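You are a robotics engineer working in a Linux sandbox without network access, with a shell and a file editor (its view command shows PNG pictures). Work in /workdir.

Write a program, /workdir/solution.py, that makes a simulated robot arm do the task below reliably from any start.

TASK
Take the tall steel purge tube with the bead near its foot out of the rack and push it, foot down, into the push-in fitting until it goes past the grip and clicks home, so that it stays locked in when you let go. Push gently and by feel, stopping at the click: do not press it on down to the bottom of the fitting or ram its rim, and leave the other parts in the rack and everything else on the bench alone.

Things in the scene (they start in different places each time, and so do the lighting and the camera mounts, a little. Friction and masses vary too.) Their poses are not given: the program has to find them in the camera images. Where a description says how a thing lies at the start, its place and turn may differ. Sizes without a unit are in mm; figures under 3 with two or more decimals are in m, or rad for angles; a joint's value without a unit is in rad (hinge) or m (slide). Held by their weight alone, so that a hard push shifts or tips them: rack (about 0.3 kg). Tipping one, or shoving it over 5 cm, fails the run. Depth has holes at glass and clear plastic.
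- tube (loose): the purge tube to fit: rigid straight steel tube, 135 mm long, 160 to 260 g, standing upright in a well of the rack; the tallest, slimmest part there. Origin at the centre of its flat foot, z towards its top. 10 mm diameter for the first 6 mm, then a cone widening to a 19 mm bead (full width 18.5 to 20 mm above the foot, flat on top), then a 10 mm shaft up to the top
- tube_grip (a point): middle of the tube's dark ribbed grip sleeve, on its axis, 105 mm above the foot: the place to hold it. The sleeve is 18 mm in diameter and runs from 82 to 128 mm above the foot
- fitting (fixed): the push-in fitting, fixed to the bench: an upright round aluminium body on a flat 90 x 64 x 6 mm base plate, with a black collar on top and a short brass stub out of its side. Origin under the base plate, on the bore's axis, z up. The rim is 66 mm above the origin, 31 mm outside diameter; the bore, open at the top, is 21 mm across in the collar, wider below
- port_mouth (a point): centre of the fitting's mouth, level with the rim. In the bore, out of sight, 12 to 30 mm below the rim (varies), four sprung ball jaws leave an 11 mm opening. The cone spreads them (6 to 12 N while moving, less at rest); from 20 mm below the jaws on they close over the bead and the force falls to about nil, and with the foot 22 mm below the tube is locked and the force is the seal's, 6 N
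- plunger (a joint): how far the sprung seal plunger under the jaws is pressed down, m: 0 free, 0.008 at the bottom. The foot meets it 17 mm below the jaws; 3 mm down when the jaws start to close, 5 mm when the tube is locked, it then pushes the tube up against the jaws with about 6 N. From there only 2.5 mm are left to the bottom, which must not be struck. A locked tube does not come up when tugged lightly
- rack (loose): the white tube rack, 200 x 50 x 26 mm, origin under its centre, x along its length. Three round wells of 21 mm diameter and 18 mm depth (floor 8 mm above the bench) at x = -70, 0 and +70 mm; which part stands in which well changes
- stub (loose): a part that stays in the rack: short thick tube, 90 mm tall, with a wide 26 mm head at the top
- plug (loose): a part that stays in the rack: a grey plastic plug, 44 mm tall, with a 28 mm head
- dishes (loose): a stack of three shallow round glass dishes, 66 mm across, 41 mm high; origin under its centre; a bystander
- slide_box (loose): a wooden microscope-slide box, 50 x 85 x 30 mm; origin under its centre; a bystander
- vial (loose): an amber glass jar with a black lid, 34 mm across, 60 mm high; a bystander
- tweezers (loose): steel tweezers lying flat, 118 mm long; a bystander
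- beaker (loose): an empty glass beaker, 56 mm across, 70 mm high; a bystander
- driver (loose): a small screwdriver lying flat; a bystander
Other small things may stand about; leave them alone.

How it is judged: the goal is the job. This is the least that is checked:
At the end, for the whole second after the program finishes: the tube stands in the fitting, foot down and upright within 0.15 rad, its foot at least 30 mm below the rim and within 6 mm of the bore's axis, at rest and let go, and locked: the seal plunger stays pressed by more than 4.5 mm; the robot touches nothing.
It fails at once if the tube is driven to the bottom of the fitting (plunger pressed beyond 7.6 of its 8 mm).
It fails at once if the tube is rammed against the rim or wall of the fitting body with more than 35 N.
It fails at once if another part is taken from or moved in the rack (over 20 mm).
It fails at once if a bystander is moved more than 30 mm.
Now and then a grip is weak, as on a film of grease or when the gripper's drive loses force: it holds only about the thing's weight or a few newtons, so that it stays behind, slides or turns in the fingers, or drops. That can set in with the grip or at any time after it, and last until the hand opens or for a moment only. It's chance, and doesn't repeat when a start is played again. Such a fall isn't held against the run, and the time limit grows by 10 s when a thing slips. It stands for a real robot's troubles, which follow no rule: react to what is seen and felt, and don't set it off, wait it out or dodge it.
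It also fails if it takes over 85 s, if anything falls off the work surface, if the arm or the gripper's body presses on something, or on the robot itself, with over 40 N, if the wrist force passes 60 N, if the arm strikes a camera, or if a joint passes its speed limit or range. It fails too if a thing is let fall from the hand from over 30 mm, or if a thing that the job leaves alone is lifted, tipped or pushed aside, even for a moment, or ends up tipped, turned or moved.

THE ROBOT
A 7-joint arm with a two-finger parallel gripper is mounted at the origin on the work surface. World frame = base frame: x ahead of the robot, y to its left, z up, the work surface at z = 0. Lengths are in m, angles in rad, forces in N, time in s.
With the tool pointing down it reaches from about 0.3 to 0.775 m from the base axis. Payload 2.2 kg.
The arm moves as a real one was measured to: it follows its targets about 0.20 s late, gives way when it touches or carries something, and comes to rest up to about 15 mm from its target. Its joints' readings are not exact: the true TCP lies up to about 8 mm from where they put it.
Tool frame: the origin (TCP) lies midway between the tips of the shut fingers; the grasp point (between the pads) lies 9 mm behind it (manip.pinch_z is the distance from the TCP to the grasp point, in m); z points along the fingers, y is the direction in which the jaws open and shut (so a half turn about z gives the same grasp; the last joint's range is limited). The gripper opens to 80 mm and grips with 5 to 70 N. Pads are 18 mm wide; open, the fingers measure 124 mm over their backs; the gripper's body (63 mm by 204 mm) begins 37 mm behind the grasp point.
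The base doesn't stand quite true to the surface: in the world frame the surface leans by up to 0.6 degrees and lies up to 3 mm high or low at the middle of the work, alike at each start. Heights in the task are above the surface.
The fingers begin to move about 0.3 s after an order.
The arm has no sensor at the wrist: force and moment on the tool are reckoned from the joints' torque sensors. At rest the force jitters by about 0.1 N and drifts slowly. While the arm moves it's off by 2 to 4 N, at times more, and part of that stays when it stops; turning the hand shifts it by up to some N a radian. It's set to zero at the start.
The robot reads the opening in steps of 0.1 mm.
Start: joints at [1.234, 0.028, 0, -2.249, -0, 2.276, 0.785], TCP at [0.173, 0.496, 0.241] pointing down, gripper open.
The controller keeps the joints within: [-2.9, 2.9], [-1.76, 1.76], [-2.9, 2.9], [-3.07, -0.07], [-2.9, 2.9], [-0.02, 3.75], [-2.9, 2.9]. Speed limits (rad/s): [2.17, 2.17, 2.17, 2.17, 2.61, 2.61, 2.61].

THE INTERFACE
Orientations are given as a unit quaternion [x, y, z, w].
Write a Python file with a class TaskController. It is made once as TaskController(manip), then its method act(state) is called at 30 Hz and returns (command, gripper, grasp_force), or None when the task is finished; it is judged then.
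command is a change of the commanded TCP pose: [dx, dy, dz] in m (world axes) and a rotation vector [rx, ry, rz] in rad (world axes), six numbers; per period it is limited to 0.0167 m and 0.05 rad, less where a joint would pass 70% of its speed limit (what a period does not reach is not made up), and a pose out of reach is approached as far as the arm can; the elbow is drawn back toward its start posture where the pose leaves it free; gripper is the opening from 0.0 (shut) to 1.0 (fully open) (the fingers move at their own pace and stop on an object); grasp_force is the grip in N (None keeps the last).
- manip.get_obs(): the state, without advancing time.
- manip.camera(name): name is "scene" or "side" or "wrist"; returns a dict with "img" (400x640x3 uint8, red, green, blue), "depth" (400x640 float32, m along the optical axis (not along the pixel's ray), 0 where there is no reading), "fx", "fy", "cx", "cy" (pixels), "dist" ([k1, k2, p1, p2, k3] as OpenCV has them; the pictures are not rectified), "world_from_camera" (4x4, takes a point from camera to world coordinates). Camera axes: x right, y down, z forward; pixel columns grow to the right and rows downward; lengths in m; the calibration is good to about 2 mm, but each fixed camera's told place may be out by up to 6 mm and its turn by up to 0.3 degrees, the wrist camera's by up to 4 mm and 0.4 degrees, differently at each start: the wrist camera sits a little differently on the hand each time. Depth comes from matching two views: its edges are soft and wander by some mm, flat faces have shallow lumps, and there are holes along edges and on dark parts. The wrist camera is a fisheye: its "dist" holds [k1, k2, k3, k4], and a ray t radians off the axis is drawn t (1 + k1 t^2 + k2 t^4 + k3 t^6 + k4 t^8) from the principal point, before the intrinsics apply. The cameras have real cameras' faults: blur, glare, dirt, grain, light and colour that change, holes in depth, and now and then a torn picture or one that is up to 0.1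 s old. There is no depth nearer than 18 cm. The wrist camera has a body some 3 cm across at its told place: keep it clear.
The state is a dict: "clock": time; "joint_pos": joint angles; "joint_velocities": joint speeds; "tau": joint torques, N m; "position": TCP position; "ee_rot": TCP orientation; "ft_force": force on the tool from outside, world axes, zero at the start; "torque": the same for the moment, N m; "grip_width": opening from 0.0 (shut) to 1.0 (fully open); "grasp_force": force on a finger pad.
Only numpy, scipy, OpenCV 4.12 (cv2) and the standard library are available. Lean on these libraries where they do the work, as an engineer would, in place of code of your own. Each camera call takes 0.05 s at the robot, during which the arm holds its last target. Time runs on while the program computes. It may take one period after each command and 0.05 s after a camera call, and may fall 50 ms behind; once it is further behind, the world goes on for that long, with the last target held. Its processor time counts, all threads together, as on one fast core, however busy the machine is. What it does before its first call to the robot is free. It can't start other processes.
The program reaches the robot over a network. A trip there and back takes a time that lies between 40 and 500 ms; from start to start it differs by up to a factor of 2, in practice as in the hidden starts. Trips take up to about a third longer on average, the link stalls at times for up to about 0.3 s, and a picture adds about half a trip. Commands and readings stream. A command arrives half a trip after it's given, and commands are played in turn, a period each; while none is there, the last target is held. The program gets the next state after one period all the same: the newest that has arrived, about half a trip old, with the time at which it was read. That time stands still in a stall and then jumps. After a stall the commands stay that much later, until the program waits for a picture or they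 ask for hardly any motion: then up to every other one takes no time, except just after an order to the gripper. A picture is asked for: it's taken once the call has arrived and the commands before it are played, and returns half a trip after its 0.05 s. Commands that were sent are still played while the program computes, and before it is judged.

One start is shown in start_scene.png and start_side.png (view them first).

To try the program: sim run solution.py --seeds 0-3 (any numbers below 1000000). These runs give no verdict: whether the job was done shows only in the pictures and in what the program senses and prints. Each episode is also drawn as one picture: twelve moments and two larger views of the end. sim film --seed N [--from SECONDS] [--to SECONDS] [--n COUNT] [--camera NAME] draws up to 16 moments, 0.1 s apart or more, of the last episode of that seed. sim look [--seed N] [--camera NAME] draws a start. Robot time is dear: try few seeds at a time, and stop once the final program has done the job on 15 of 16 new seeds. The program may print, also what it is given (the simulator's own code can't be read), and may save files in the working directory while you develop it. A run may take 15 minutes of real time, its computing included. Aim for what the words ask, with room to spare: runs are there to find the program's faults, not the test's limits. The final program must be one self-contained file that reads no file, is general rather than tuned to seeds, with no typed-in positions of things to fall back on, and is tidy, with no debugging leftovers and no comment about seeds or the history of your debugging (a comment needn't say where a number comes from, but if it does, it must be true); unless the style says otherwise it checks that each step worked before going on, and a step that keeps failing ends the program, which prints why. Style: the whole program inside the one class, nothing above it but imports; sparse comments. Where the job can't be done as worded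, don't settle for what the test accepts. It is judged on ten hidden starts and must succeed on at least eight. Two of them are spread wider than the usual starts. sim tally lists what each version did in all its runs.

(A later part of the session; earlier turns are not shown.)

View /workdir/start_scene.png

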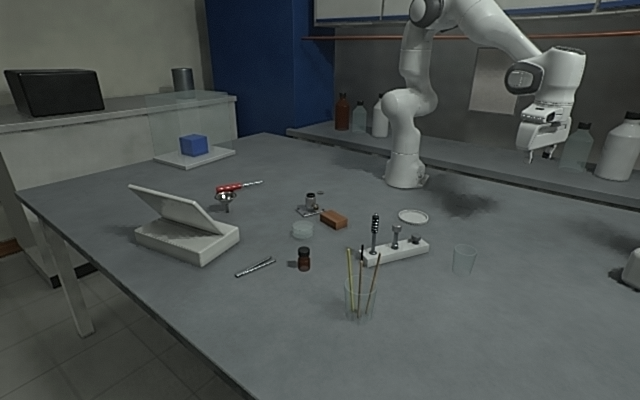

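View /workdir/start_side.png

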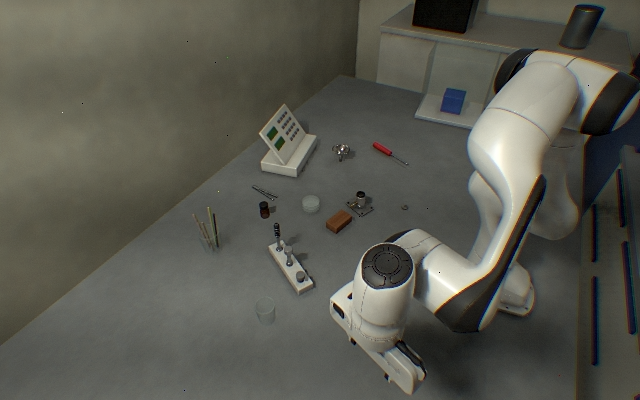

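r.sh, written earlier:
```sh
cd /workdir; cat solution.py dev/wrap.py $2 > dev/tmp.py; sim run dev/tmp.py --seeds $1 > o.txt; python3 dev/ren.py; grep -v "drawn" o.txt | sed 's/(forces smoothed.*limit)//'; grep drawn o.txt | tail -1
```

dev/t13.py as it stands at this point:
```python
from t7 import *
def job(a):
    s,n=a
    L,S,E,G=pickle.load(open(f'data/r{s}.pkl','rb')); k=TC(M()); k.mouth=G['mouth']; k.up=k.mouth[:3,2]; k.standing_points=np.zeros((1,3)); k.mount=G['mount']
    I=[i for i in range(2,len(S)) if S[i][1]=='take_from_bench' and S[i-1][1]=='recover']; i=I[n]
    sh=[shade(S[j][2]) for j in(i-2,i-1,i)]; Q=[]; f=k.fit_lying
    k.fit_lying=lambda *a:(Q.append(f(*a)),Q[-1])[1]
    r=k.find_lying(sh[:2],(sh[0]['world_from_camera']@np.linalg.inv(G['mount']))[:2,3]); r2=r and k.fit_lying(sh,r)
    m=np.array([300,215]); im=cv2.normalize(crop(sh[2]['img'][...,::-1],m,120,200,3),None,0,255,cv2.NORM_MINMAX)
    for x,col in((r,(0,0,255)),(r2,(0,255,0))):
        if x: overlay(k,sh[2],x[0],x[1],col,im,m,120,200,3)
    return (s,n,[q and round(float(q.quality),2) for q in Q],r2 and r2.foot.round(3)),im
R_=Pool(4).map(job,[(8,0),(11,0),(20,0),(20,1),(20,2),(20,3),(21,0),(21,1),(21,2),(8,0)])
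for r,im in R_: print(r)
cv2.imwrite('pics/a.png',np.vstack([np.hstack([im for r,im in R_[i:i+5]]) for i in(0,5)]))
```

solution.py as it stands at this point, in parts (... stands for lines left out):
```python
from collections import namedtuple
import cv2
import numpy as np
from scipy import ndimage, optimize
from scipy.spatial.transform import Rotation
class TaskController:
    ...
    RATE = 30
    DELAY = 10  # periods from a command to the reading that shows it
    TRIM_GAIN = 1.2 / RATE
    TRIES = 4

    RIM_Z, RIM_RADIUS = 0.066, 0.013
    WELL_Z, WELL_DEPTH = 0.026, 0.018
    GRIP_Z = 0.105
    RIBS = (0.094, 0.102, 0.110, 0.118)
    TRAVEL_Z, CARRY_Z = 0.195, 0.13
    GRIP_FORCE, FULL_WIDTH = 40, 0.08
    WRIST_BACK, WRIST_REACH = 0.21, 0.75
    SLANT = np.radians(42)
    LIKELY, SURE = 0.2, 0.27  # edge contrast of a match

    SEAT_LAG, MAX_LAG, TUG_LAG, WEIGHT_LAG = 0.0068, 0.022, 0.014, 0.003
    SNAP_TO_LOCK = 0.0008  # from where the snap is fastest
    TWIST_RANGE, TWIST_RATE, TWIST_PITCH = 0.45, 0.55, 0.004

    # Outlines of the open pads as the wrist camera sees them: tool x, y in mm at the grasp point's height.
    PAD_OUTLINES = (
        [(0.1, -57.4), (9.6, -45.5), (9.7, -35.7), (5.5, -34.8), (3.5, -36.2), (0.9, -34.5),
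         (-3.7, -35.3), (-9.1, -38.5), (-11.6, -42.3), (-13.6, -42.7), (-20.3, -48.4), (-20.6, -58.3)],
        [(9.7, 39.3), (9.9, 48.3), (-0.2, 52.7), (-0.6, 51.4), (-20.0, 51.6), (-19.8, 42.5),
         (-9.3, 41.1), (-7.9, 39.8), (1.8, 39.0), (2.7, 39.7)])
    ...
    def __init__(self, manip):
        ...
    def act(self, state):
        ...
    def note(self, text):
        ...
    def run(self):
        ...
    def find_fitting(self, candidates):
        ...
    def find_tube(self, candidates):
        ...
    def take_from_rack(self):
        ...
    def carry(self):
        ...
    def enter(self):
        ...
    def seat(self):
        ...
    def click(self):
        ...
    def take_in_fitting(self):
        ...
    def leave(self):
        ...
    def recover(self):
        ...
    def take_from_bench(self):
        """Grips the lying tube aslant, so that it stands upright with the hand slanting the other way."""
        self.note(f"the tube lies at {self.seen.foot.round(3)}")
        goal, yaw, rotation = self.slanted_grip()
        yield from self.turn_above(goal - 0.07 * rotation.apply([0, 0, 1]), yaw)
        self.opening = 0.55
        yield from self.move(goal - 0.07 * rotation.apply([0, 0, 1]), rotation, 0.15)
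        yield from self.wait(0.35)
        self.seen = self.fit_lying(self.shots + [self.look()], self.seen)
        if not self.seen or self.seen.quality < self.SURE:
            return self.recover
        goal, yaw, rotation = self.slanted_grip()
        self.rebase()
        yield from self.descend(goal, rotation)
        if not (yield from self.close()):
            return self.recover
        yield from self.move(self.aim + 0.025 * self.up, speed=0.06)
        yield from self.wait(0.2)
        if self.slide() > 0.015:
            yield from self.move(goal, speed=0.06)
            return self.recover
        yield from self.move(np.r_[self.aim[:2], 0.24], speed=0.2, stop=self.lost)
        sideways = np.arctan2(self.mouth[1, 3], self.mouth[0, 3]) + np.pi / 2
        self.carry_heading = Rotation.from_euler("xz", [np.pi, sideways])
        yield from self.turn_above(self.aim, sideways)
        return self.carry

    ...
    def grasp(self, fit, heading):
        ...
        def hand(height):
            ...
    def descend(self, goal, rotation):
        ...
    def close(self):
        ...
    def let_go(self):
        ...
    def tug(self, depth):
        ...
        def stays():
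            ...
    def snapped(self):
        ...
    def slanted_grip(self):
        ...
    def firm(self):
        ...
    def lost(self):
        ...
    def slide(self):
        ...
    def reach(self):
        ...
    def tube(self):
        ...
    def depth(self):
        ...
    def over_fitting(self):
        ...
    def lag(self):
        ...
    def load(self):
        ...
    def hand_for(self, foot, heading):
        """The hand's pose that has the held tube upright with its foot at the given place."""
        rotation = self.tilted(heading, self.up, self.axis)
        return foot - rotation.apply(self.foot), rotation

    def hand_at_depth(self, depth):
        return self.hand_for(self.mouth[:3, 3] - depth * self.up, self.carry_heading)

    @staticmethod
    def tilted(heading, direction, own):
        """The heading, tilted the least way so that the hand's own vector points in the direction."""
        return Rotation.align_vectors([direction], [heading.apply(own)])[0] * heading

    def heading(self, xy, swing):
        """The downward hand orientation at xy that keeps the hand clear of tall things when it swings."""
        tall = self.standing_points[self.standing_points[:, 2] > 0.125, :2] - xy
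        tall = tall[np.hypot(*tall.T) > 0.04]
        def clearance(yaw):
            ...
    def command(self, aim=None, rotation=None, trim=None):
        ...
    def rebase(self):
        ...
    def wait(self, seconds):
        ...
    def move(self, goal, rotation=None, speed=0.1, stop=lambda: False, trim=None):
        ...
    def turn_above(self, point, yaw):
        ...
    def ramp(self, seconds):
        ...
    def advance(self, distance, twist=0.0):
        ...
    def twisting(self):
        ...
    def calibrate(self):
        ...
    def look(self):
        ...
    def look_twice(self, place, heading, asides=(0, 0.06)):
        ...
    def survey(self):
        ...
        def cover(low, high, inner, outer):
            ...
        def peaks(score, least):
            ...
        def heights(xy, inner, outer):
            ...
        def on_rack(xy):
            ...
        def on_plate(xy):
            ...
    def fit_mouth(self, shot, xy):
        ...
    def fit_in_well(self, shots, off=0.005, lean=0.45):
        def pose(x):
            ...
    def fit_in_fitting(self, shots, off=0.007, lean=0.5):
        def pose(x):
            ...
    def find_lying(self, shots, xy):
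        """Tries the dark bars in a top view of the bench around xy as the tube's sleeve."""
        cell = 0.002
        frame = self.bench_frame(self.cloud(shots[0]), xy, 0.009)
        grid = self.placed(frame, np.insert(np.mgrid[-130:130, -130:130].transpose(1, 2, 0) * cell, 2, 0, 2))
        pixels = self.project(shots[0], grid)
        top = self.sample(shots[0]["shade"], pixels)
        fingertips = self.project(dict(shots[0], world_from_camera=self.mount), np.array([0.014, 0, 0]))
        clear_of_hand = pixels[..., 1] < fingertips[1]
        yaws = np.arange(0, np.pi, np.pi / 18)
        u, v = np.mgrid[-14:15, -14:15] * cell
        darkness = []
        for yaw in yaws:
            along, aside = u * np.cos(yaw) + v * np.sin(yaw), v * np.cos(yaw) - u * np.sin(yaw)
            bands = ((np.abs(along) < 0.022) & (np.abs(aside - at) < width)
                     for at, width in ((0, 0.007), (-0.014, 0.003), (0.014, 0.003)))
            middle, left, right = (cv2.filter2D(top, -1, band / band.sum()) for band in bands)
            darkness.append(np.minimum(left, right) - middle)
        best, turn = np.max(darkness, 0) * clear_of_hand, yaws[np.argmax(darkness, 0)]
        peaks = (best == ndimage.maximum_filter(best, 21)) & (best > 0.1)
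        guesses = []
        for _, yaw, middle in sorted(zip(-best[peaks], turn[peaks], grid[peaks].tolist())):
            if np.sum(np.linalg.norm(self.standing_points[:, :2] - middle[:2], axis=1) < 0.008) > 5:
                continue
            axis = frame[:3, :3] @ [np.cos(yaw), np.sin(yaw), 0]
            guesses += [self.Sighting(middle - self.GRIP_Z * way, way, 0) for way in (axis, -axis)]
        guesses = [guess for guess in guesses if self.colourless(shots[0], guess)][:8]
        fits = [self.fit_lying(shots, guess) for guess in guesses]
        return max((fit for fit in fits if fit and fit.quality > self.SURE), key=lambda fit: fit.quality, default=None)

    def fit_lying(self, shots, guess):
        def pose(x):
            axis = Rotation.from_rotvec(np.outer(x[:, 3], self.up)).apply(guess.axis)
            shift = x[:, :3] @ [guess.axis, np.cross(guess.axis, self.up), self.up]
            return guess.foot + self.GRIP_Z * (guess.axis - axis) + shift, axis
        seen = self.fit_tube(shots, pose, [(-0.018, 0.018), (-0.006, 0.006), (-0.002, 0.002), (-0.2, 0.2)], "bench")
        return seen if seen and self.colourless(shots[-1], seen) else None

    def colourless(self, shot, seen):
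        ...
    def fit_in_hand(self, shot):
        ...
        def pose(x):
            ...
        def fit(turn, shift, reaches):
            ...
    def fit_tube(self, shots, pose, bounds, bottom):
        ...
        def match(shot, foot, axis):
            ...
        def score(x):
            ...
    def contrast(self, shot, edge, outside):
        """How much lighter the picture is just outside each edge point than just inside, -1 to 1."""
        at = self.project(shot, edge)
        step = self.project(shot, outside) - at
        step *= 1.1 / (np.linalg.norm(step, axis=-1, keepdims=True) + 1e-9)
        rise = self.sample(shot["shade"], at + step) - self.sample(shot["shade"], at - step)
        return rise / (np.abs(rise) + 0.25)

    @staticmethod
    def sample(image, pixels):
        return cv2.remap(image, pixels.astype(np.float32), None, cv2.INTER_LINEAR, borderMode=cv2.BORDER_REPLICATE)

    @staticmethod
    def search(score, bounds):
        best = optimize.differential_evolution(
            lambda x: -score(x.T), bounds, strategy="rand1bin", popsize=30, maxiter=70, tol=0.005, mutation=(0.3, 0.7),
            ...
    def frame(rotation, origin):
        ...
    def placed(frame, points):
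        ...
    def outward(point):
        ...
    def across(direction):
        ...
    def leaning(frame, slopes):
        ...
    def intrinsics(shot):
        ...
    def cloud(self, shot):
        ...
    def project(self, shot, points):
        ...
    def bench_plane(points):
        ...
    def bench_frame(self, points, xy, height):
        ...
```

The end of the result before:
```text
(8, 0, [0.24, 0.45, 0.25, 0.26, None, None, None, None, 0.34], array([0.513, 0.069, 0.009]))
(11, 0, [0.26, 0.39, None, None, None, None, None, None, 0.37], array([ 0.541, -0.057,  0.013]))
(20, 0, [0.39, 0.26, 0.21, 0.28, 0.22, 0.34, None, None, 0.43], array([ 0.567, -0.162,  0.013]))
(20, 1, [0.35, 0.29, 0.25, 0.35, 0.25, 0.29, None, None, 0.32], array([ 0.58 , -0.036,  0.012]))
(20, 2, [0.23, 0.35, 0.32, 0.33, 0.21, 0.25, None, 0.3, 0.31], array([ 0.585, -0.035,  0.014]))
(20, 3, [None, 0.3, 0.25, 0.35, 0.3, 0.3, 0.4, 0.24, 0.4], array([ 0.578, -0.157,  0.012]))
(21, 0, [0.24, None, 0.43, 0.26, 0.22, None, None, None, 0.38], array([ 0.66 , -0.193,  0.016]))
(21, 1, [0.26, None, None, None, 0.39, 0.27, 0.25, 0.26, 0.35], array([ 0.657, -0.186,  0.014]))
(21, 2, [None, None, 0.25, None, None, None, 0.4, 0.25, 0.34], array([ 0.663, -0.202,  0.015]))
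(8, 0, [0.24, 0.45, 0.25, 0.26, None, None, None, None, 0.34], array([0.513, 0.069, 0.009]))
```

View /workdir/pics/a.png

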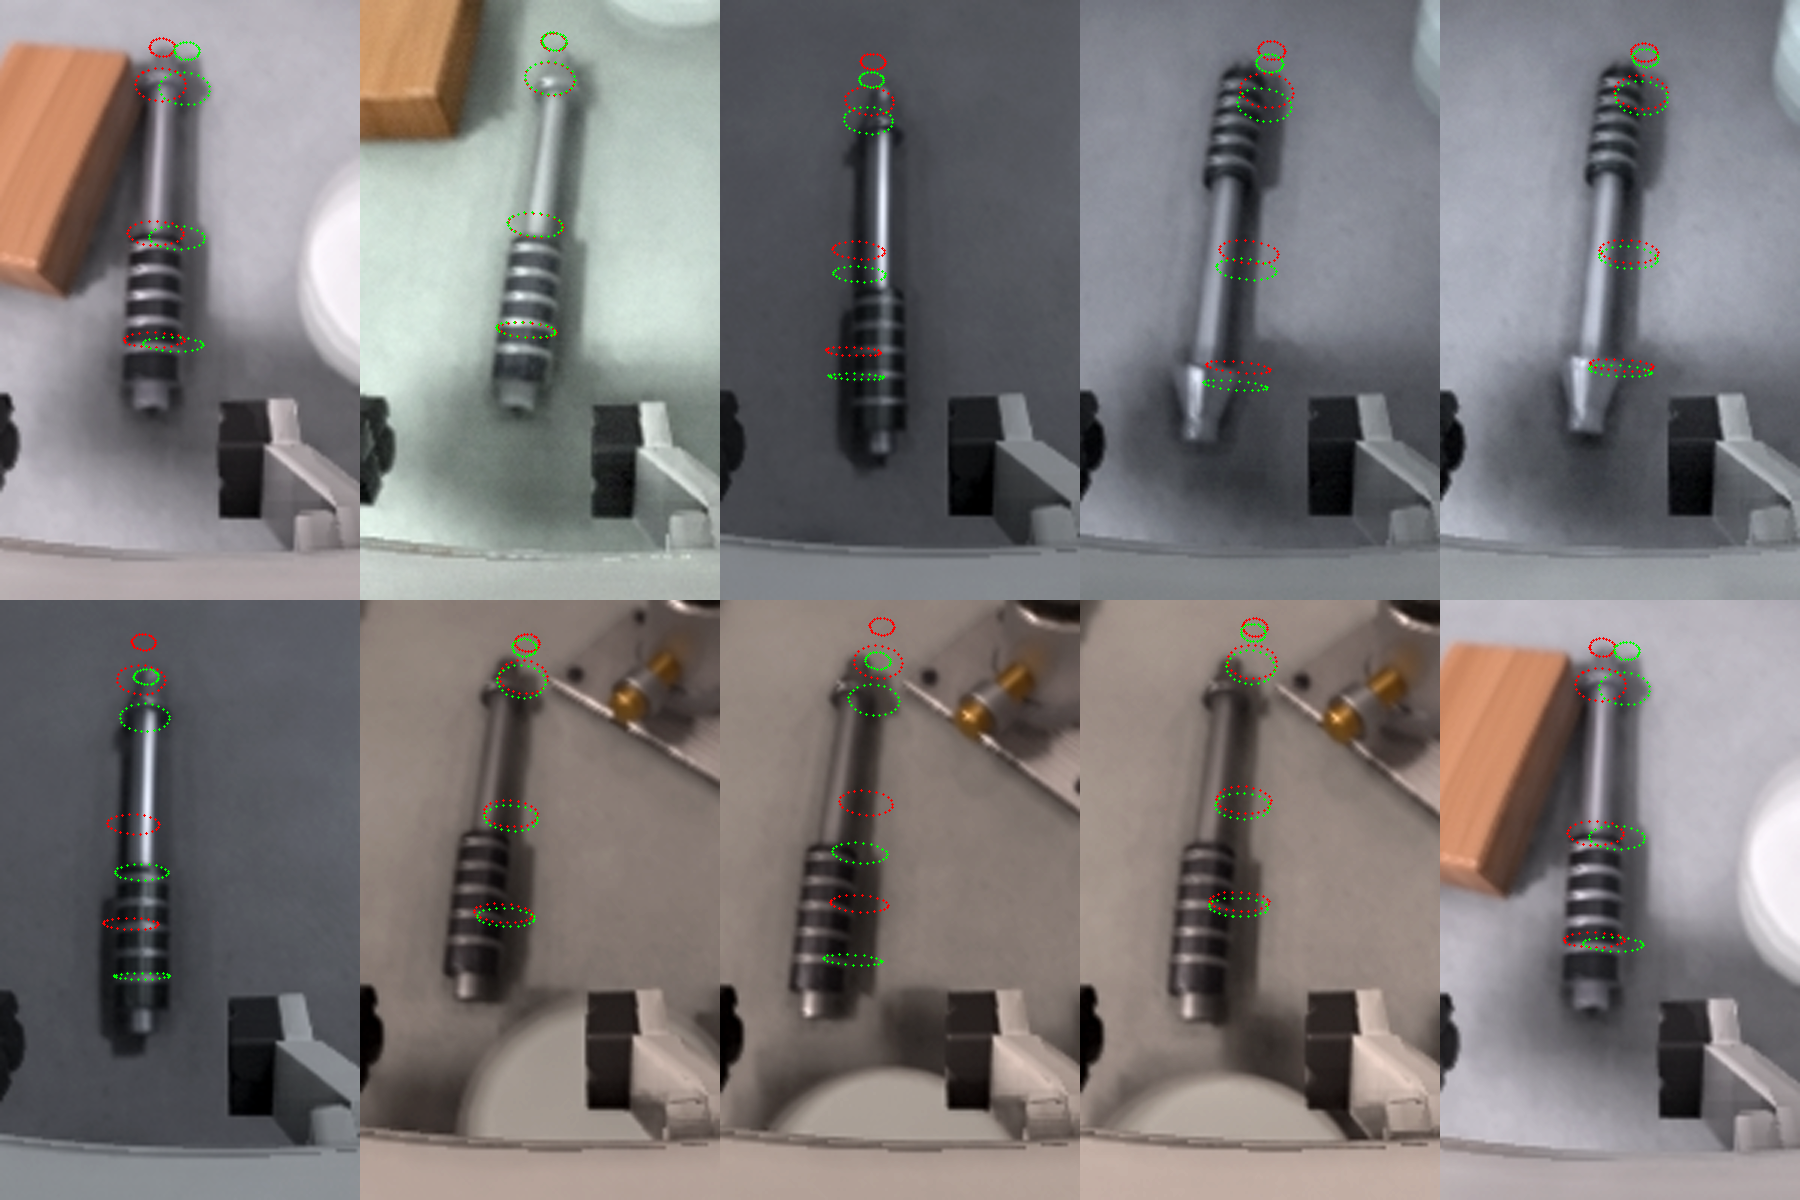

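```bash
cd /workdir; python3 - <<'E'
s=open('solution.py').read()
def rep(a,b,n=1):
    global s
    assert s.count(a)==n,(s.count(a),a); s=s.replace(a,b)
rep('''        self.seen = self.fit_lying(self.shots + [self.look()], self.seen)
        if not self.seen or self.seen.quality < self.SURE:
            return self.recover
''','''        earlier, self.seen = self.seen, self.refit_lying(self.look(), self.seen)
        if not self.seen:
            return self.recover
        if self.seen.axis @ earlier.axis < 0:
            yield from self.move(np.r_[self.aim[:2], 0.23], self.tilted(rotation, self.up, [0, 0, -1]), 0.2)
            return self.take_from_bench
''')
rep('''        fits = [self.fit_lying(shots, guess) for guess in guesses]
        return max((fit for fit in fits if fit and fit.quality > self.SURE), key=lambda fit: fit.quality, default=None)

    def fit_lying(self, shots, guess):
''','''        return self.surest([self.fit_lying(shots, guess, 0.006) for guess in guesses])

    def refit_lying(self, shot, guess):
        """The lying tube in one close picture, tried either way round."""
        middle = guess.foot + self.LENGTH / 2 * guess.axis
        frame = self.bench_frame(self.cloud(shot), middle[:2], 0.009)
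        axis = self.across(frame[:3, 2]) @ guess.axis
        guesses = [self.Sighting(frame[:3, 3] - self.LENGTH / 2 * way, way, 0) for way in (axis, -axis)]
        return self.surest([self.fit_lying([shot], guess, 0.014) for guess in guesses])

    def surest(self, fits):
        return max((fit for fit in fits if fit and fit.quality > self.SURE), key=lambda fit: fit.quality, default=None)

    def fit_lying(self, shots, guess, aside):
''')
rep("[(-0.018, 0.018), (-0.006, 0.006), (-0.002, 0.002), (-0.2, 0.2)]","[(-0.022, 0.022), (-aside, aside), (-0.002, 0.002), (-0.2, 0.2)]")
rep("    GRIP_Z = 0.105\n","    LENGTH, GRIP_Z = 0.135, 0.105\n")
open('solution.py','w').write(s)
E
sed -i 's/r2=r and k.fit_lying(sh,r)/r2=r and k.refit_lying(sh[2],r)/' dev/t13.py; OMP_NUM_THREADS=1 OPENBLAS_NUM_THREADS=1 python3 dev/t13.py
```

View /workdir/pics/a.png

```text
(8, 0, [0.24, 0.45, 0.25, 0.26, None, None, None, None, 0.47, 0.25], array([0.504, 0.067, 0.008]))
(11, 0, [0.26, 0.39, None, None, None, None, None, None, 0.42, 0.24], array([ 0.541, -0.062,  0.009]))
(20, 0, [0.39, 0.26, 0.21, 0.28, 0.22, 0.34, None, None, 0.54, 0.3], array([ 0.564, -0.154,  0.012]))
(20, 1, [0.36, 0.3, 0.28, 0.35, 0.25, 0.29, None, None, 0.4, 0.3], array([ 0.561, -0.168,  0.013]))
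(20, 2, [0.27, 0.36, 0.34, 0.33, 0.21, 0.26, None, 0.3, 0.28, 0.39], array([ 0.573, -0.167,  0.011]))
(20, 3, [None, 0.3, 0.25, 0.35, 0.3, 0.3, 0.4, 0.24, 0.55, 0.3], array([ 0.578, -0.156,  0.012]))
(21, 0, [0.24, None, 0.43, 0.26, 0.21, None, None, None, 0.51, 0.28], array([ 0.665, -0.183,  0.015]))
(21, 1, [0.26, None, None, None, 0.39, 0.27, 0.26, 0.26, 0.5, 0.29], array([ 0.665, -0.183,  0.015]))
(21, 2, [None, None, 0.25, None, None, None, 0.41, 0.27, 0.49, 0.27], array([ 0.666, -0.183,  0.013]))
(8, 0, [0.24, 0.45, 0.25, 0.26, None, None, None, None, 0.47, 0.25], array([0.504, 0.067, 0.008]))
```

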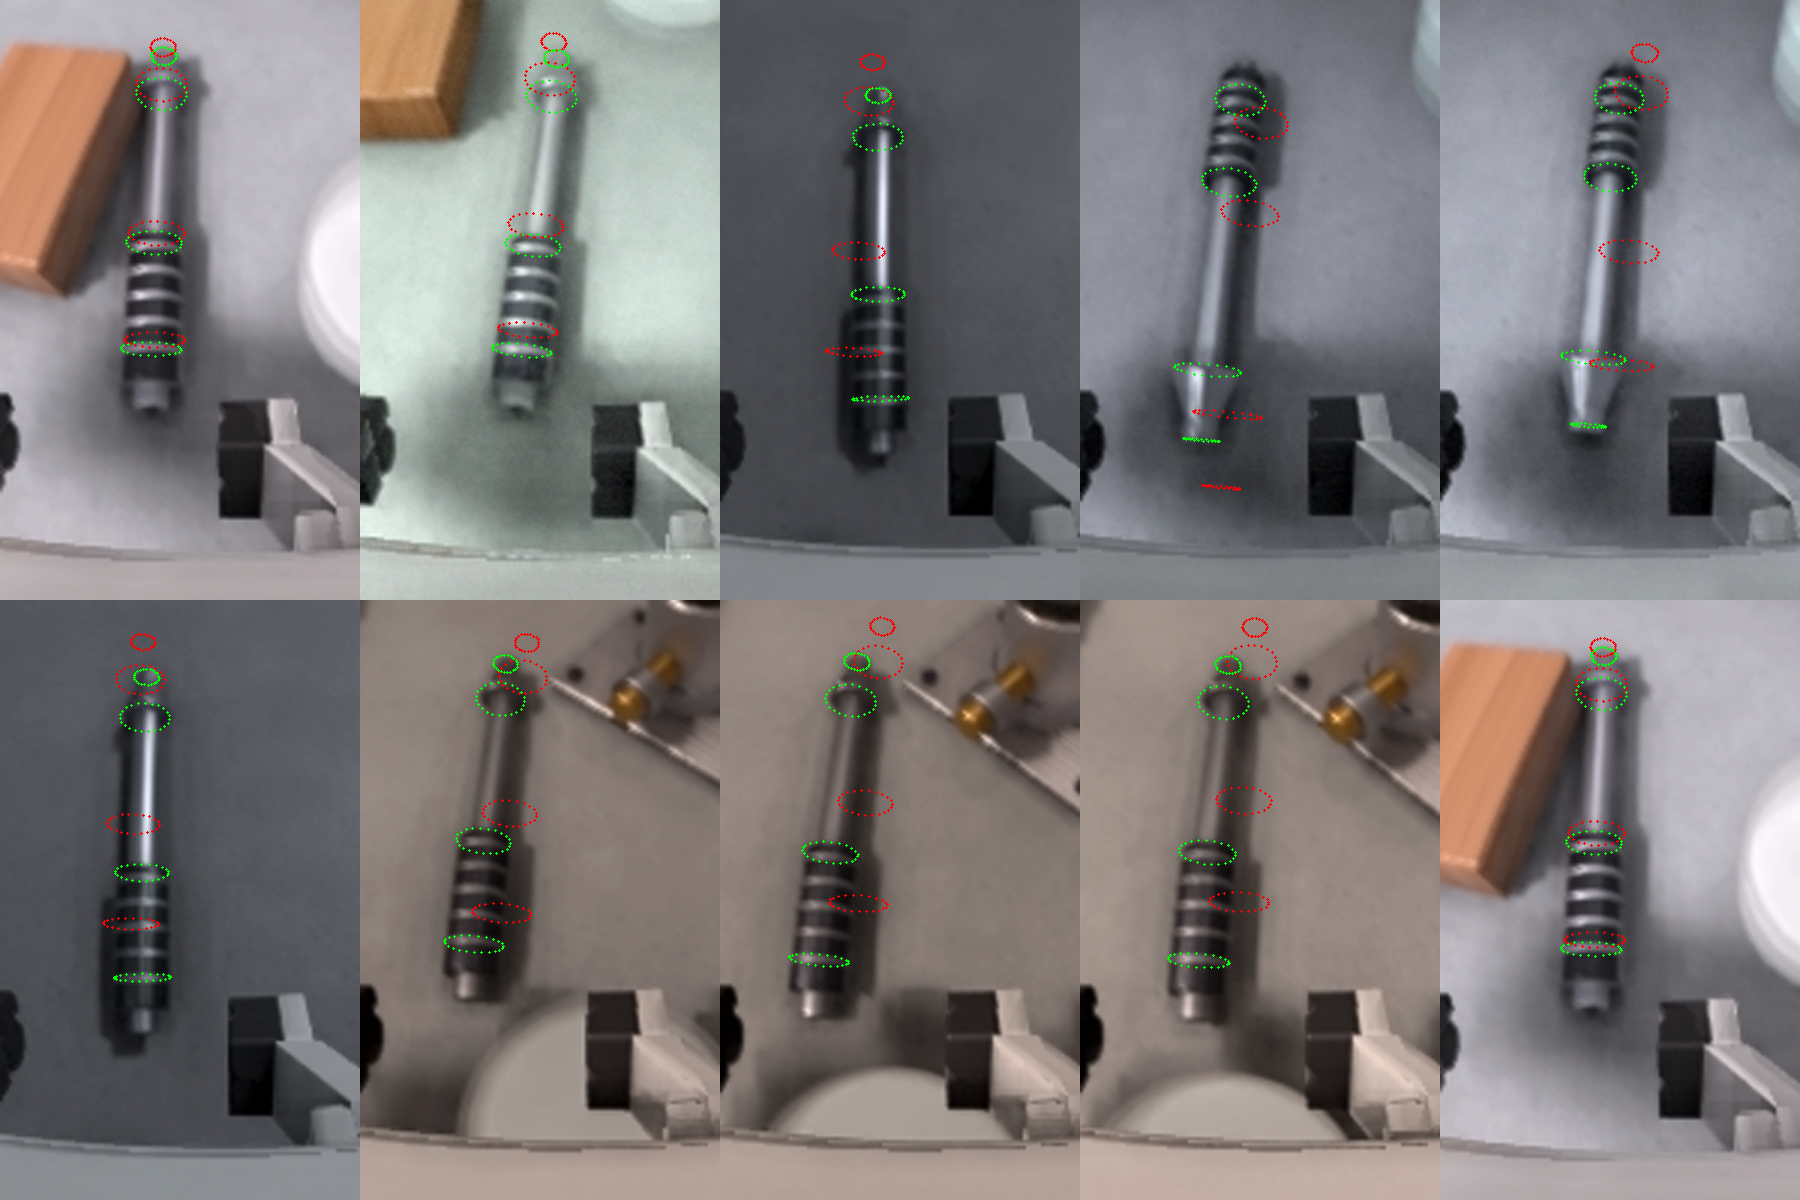

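```bash
cd /workdir; python3 - <<'E'
s=open('solution.py').read()
def rep(a,b,n=1):
    global s
    assert s.count(a)==n,(s.count(a),a); s=s.replace(a,b)
rep("guess, 0.006) for guess in guesses])","guess, 0.006) for guess in guesses], self.GOOD)")
rep("guess, 0.014) for guess in guesses])","guess, 0.014) for guess in guesses], self.SURE)")
rep('''    def surest(self, fits):
        return max((fit for fit in fits if fit and fit.quality > self.SURE)''','''    @staticmethod
    def surest(fits, least):
        return max((fit for fit in fits if fit and fit.quality > least)''')
rep("LIKELY, SURE = 0.2, 0.27","LIKELY, GOOD, SURE = 0.2, 0.27, 0.34")
open('solution.py','w').write(s)
E
grep -n "SURE\|GOOD" solution.py; bash dev/r.sh 20-21 dev/drop.py
```

```text
30:    LIKELY, GOOD, SURE = 0.2, 0.27, 0.34  # edge contrast of a match
631:        return self.surest([self.fit_lying(shots, guess, 0.006) for guess in guesses], self.GOOD)
639:        return self.surest([self.fit_lying([shot], guess, 0.014) for guess in guesses], self.SURE)
seed 20: ran (25.2 s, 2.06 s of it while the program computed)
  peaks : {'wrist_N': 3.4, 'joint_speed': 0.65}
  printed:
       [0.0 find_fitting]  2.6 s  the fitting's mouth is at [0.491 0.211 0.071]
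       [2.6 find_tube]  5.2 s  the tube stands at [ 0.562 -0.377  0.016]
       [5.2 take_from_rack] slide 0.4 slide 0.3   [12.2 carry]   [14.3 recover] 18.3 s  the tube lies at [ 0.566 -0.169  0.015]
       [18.3 take_from_bench]Stopped: the dropped tube lies too near other things to be gripped
       [23.4 ]/workdir/data/r_221529868871.pkl
seed 21: ran (81.4 s, 4.02 s of it while the program computed)
  peaks : {'wrist_N': 5.02, 'joint_speed': 0.7}
  printed:
       [0.0 find_fitting]  3.9 s  the fitting's mouth is at [ 0.59  -0.2    0.073]
       [3.9 find_tube]  6.2 s  the tube stands at [0.621 0.293 0.015]
       [6.2 take_from_rack] slide 1.8 slide 0.4   [13.3 carry]   [15.4 recover] 19.4 s  the tube lies at [ 0.675 -0.204  0.018]
       [19.4 take_from_bench] slide 0.7   [32.7 carry]   [35.7 enter] slide 0.2   [42.5 seat] slide 0.1 47.3 s  the tube sits badly in the fingers and is gripped anew
       [48.6 recover]   [54.1 take_in_fitting] slide 1.3 slide 1.3 63.8 s  the tube came up with a tug
       [65.3 seat] slide 0.6   [66.8 click] 74.0 s  click: lock at 48.2 mm, foot at 48.5 mm
       [76.1 leave] 79.6 s  done: the tube holds against a tug and stands 44 mm deep
       [79.6 ]/workdir/data/r_221717507531.pkl
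2 run
seed 21 drawn, picture: /workdir/pics/film_69_21.png
```

```bash
cd /workdir; python3 -c "import solution"; awk 'length>125' solution.py; md5sum solution.py; sim run solution.py --seeds 100-107 | sed 's/(forces smoothed.*limit)//' | grep -v "printed:\|mouth is\|stands at"
```

```text
04f31d5f02e36d1c38485ce104e3d9f6  solution.py
seed 100: ran (37.31 s, 0.94 s of it while the program computed)
  peaks : {'wrist_N': 4.69, 'joint_speed': 0.35}
     30.2 s  click: lock at 45.0 mm, foot at 45.0 mm
     35.6 s  done: the tube holds against a tug and stands 47 mm deep
seed 101: ran (38.19 s, 1.07 s of it while the program computed)
  peaks : {'wrist_N': 4.92, 'joint_speed': 0.31}
     30.8 s  click: lock at 51.5 mm, foot at 51.7 mm
     36.5 s  done: the tube holds against a tug and stands 52 mm deep
seed 102: ran (38.38 s, 1.51 s of it while the program computed)
  peaks : {'wrist_N': 5.01, 'joint_speed': 0.39}
     30.0 s  click: lock at 40.8 mm, foot at 40.8 mm
     36.7 s  done: the tube holds against a tug and stands 45 mm deep
seed 103: ran (35.83 s, 1.1 s of it while the program computed)
  peaks : {'wrist_N': 4.94, 'joint_speed': 0.32}
     28.5 s  click: lock at 37.0 mm, foot at 37.7 mm
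     34.0 s  done: the tube holds against a tug and stands 38 mm deep
seed 104: ran (39.08 s, 0.8 s of it while the program computed)
  peaks : {'wrist_N': 5.5, 'joint_speed': 0.4}
     31.9 s  click: lock at 43.3 mm, foot at 43.6 mm
     37.4 s  done: the tube holds against a tug and stands 43 mm deep
seed 105: ran (33.8 s, 1.2 s of it while the program computed)
  peaks : {'wrist_N': 5.18, 'joint_speed': 0.49}
     26.9 s  click: lock at 37.2 mm, foot at 37.5 mm
     32.1 s  done: the tube holds against a tug and stands 38 mm deep
seed 106: ran (37.9 s, 0.87 s of it while the program computed)
  peaks : {'wrist_N': 5.14, 'joint_speed': 0.38}
     30.6 s  click: lock at 45.4 mm, foot at 45.5 mm
     36.1 s  done: the tube holds against a tug and stands 43 mm deep
seed 107: ran (40.68 s, 1.02 s of it while the program computed)
  peaks : {'wrist_N': 5.0, 'joint_speed': 0.46}
     32.3 s  click: lock at 42.3 mm, foot at 42.3 mm
     38.9 s  done: the tube holds against a tug and stands 45 mm deep
seed 100 drawn, picture: /workdir/pics/film_77_100.png
seed 101 drawn, picture: /workdir/pics/film_77_101.png
seed 102 drawn, picture: /workdir/pics/film_77_102.png
seed 103 drawn, picture: /workdir/pics/film_77_103.png
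seed 104 drawn, picture: /workdir/pics/film_77_104.png
seed 105 drawn, picture: /workdir/pics/film_77_105.png
seed 106 drawn, picture: /workdir/pics/film_77_106.png
seed 107 drawn, picture: /workdir/pics/film_77_107.png
8 run
```

```bash
cd /workdir; sim run solution.py --seeds 108-115 | sed 's/(forces smoothed.*limit)//' | grep -v "printed:\|mouth is\|stands at"
```

View /workdir/pics/film_77_102.png

```text
seed 108: ran (37.31 s, 1.02 s of it while the program computed)
  peaks : {'wrist_N': 4.72, 'joint_speed': 0.34}
     30.0 s  click: lock at 49.9 mm, foot at 49.9 mm
     35.5 s  done: the tube holds against a tug and stands 49 mm deep
seed 109: ran (37.3 s, 1.1 s of it while the program computed)
  peaks : {'wrist_N': 4.74, 'joint_speed': 0.37}
     29.9 s  click: lock at 39.6 mm, foot at 40.5 mm
     35.4 s  done: the tube holds against a tug and stands 40 mm deep
seed 110: ran (36.65 s, 1.19 s of it while the program computed)
  peaks : {'wrist_N': 5.04, 'joint_speed': 0.36}
     29.4 s  click: lock at 37.9 mm, foot at 38.1 mm
     34.8 s  done: the tube holds against a tug and stands 38 mm deep
seed 111: ran (37.93 s, 0.94 s of it while the program computed)
  peaks : {'wrist_N': 4.94, 'joint_speed': 0.41}
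     30.9 s  click: lock at 36.6 mm, foot at 37.2 mm
     36.3 s  done: the tube holds against a tug and stands 38 mm deep
seed 112: ran (38.36 s, 1.05 s of it while the program computed)
  peaks : {'wrist_N': 4.9, 'joint_speed': 0.4}
     31.0 s  click: lock at 46.6 mm, foot at 46.9 mm
     36.5 s  done: the tube holds against a tug and stands 47 mm deep
seed 113: ran (33.79 s, 1.11 s of it while the program computed)
  peaks : {'wrist_N': 4.8, 'joint_speed': 0.37}
     26.5 s  click: lock at 35.0 mm, foot at 35.4 mm
     31.9 s  done: the tube holds against a tug and stands 35 mm deep
seed 114: ran (34.18 s, 1.12 s of it while the program computed)
  peaks : {'wrist_N': 4.98, 'joint_speed': 0.32}
     26.9 s  click: lock at 43.7 mm, foot at 43.8 mm
     32.3 s  done: the tube holds against a tug and stands 44 mm deep
seed 115: ran (33.93 s, 1.19 s of it while the program computed)
  peaks : {'wrist_N': 5.55, 'joint_speed': 0.4}
     26.7 s  click: lock at 36.4 mm, foot at 36.9 mm
     32.1 s  done: the tube holds against a tug and stands 37 mm deep
seed 108 drawn, picture: /workdir/pics/film_85_108.png
seed 109 drawn, picture: /workdir/pics/film_85_109.png
seed 110 drawn, picture: /workdir/pics/film_85_110.png
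seed 111 drawn, picture: /workdir/pics/film_85_111.png
seed 112 drawn, picture: /workdir/pics/film_85_112.png
seed 113 drawn, picture: /workdir/pics/film_85_113.png
seed 114 drawn, picture: /workdir/pics/film_85_114.png
seed 115 drawn, picture: /workdir/pics/film_85_115.png
8 run
```

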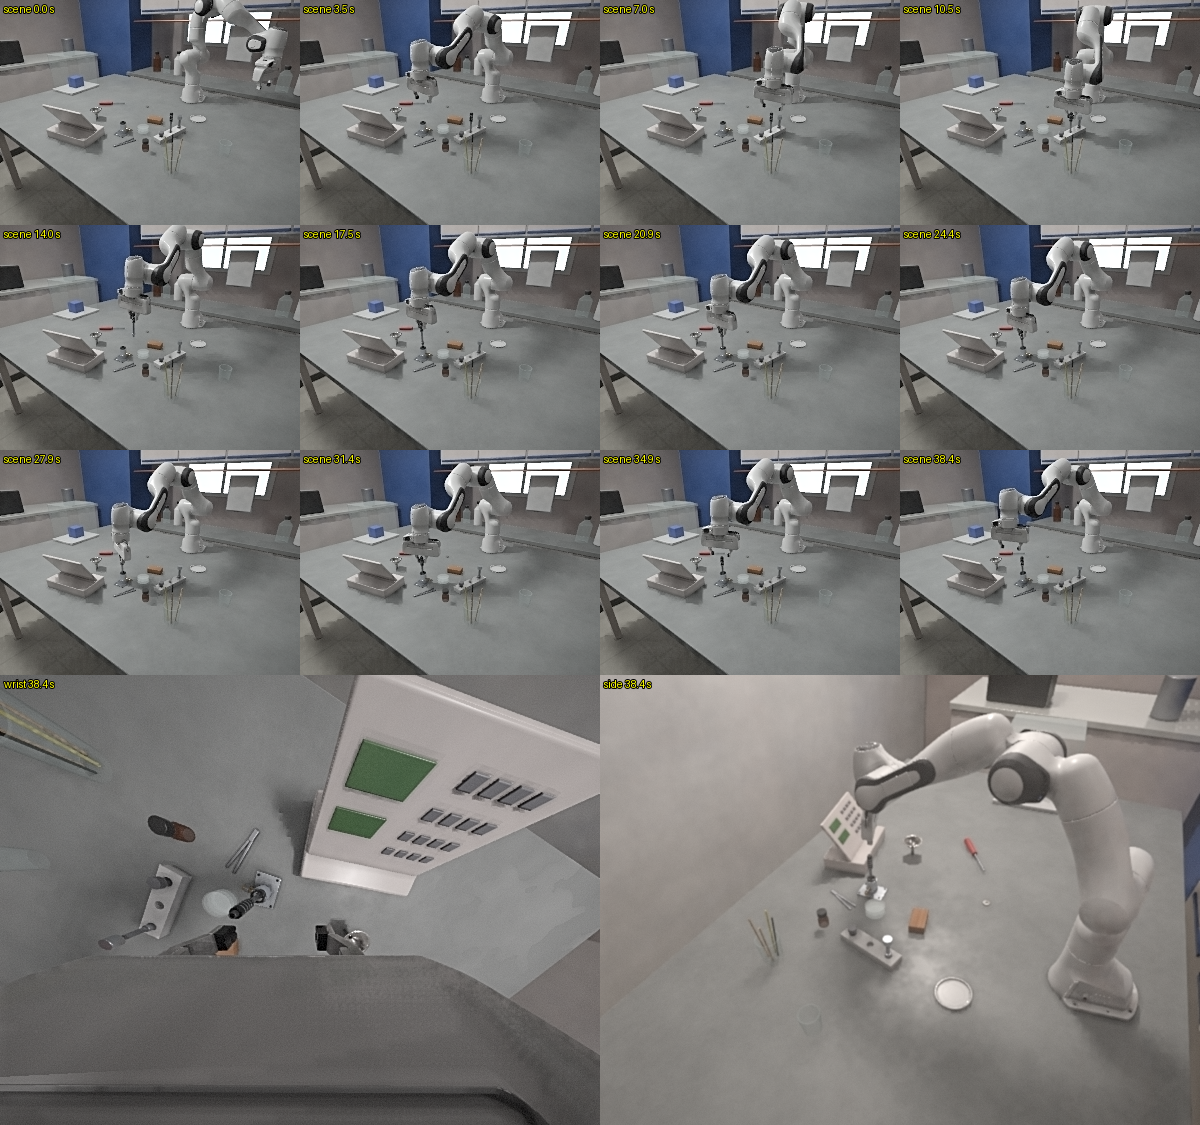

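```bash
cd /workdir && md5sum solution.py && sim tally | tail -30
```

```text
04f31d5f02e36d1c38485ce104e3d9f6  solution.py
versions 1-15: 52 runs
version 16, dev/tmp.py: 1 runs, on seeds 15; peak wrist force 0 N, highest fall 0 mm, largest shift of a thing to be left alone 0 mm
version 17, dev/tmp.py: 1 runs, on seeds 18; peak wrist force 0 N, highest fall 0 mm, largest shift of a thing to be left alone 0 mm
version 18, dev/tmp.py: 3 runs, on seeds 20-22; peak wrist force 0 N, highest fall 0 mm, largest shift of a thing to be left alone 0 mm
version 19, dev/tmp.py: 1 runs, on seeds 14; peak wrist force 5 N, highest fall 0 mm, largest shift of a thing to be left alone 0 mm
version 20, dev/tmp.py: 1 runs, on seeds 15; peak wrist force 4 N, highest fall 0 mm, largest shift of a thing to be left alone 0 mm
version 21, dev/tmp.py: 1 runs, on seeds 18; peak wrist force 7 N, highest fall 0 mm, largest shift of a thing to be left alone 0 mm
version 22, dev/tmp.py: 3 runs, on seeds 20-22; peak wrist force 9 N, highest fall 167 mm, largest shift of a thing to be left alone 9 mm
version 23, dev/tmp.py: 2 runs, on seeds 14,19; peak wrist force 5 N, highest fall 0 mm, largest shift of a thing to be left alone 0 mm
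version 24, dev/tmp.py: 1 runs, on seeds 15; peak wrist force 6 N, highest fall 0 mm, largest shift of a thing to be left alone 0 mm
version 25, dev/tmp.py: 1 runs, on seeds 20; peak wrist force 11 N, highest fall 91 mm, largest shift of a thing to be left alone 4 mm
version 26, dev/tmp.py: 2 runs, on seeds 20-21; peak wrist force 5 N, highest fall 102 mm, largest shift of a thing to be left alone 1 mm
version 27, solution.py as it stands: 16 runs, on seeds 100-115; peak wrist force 6 N, highest fall 0 mm, largest shift of a thing to be left alone 0 mm
```

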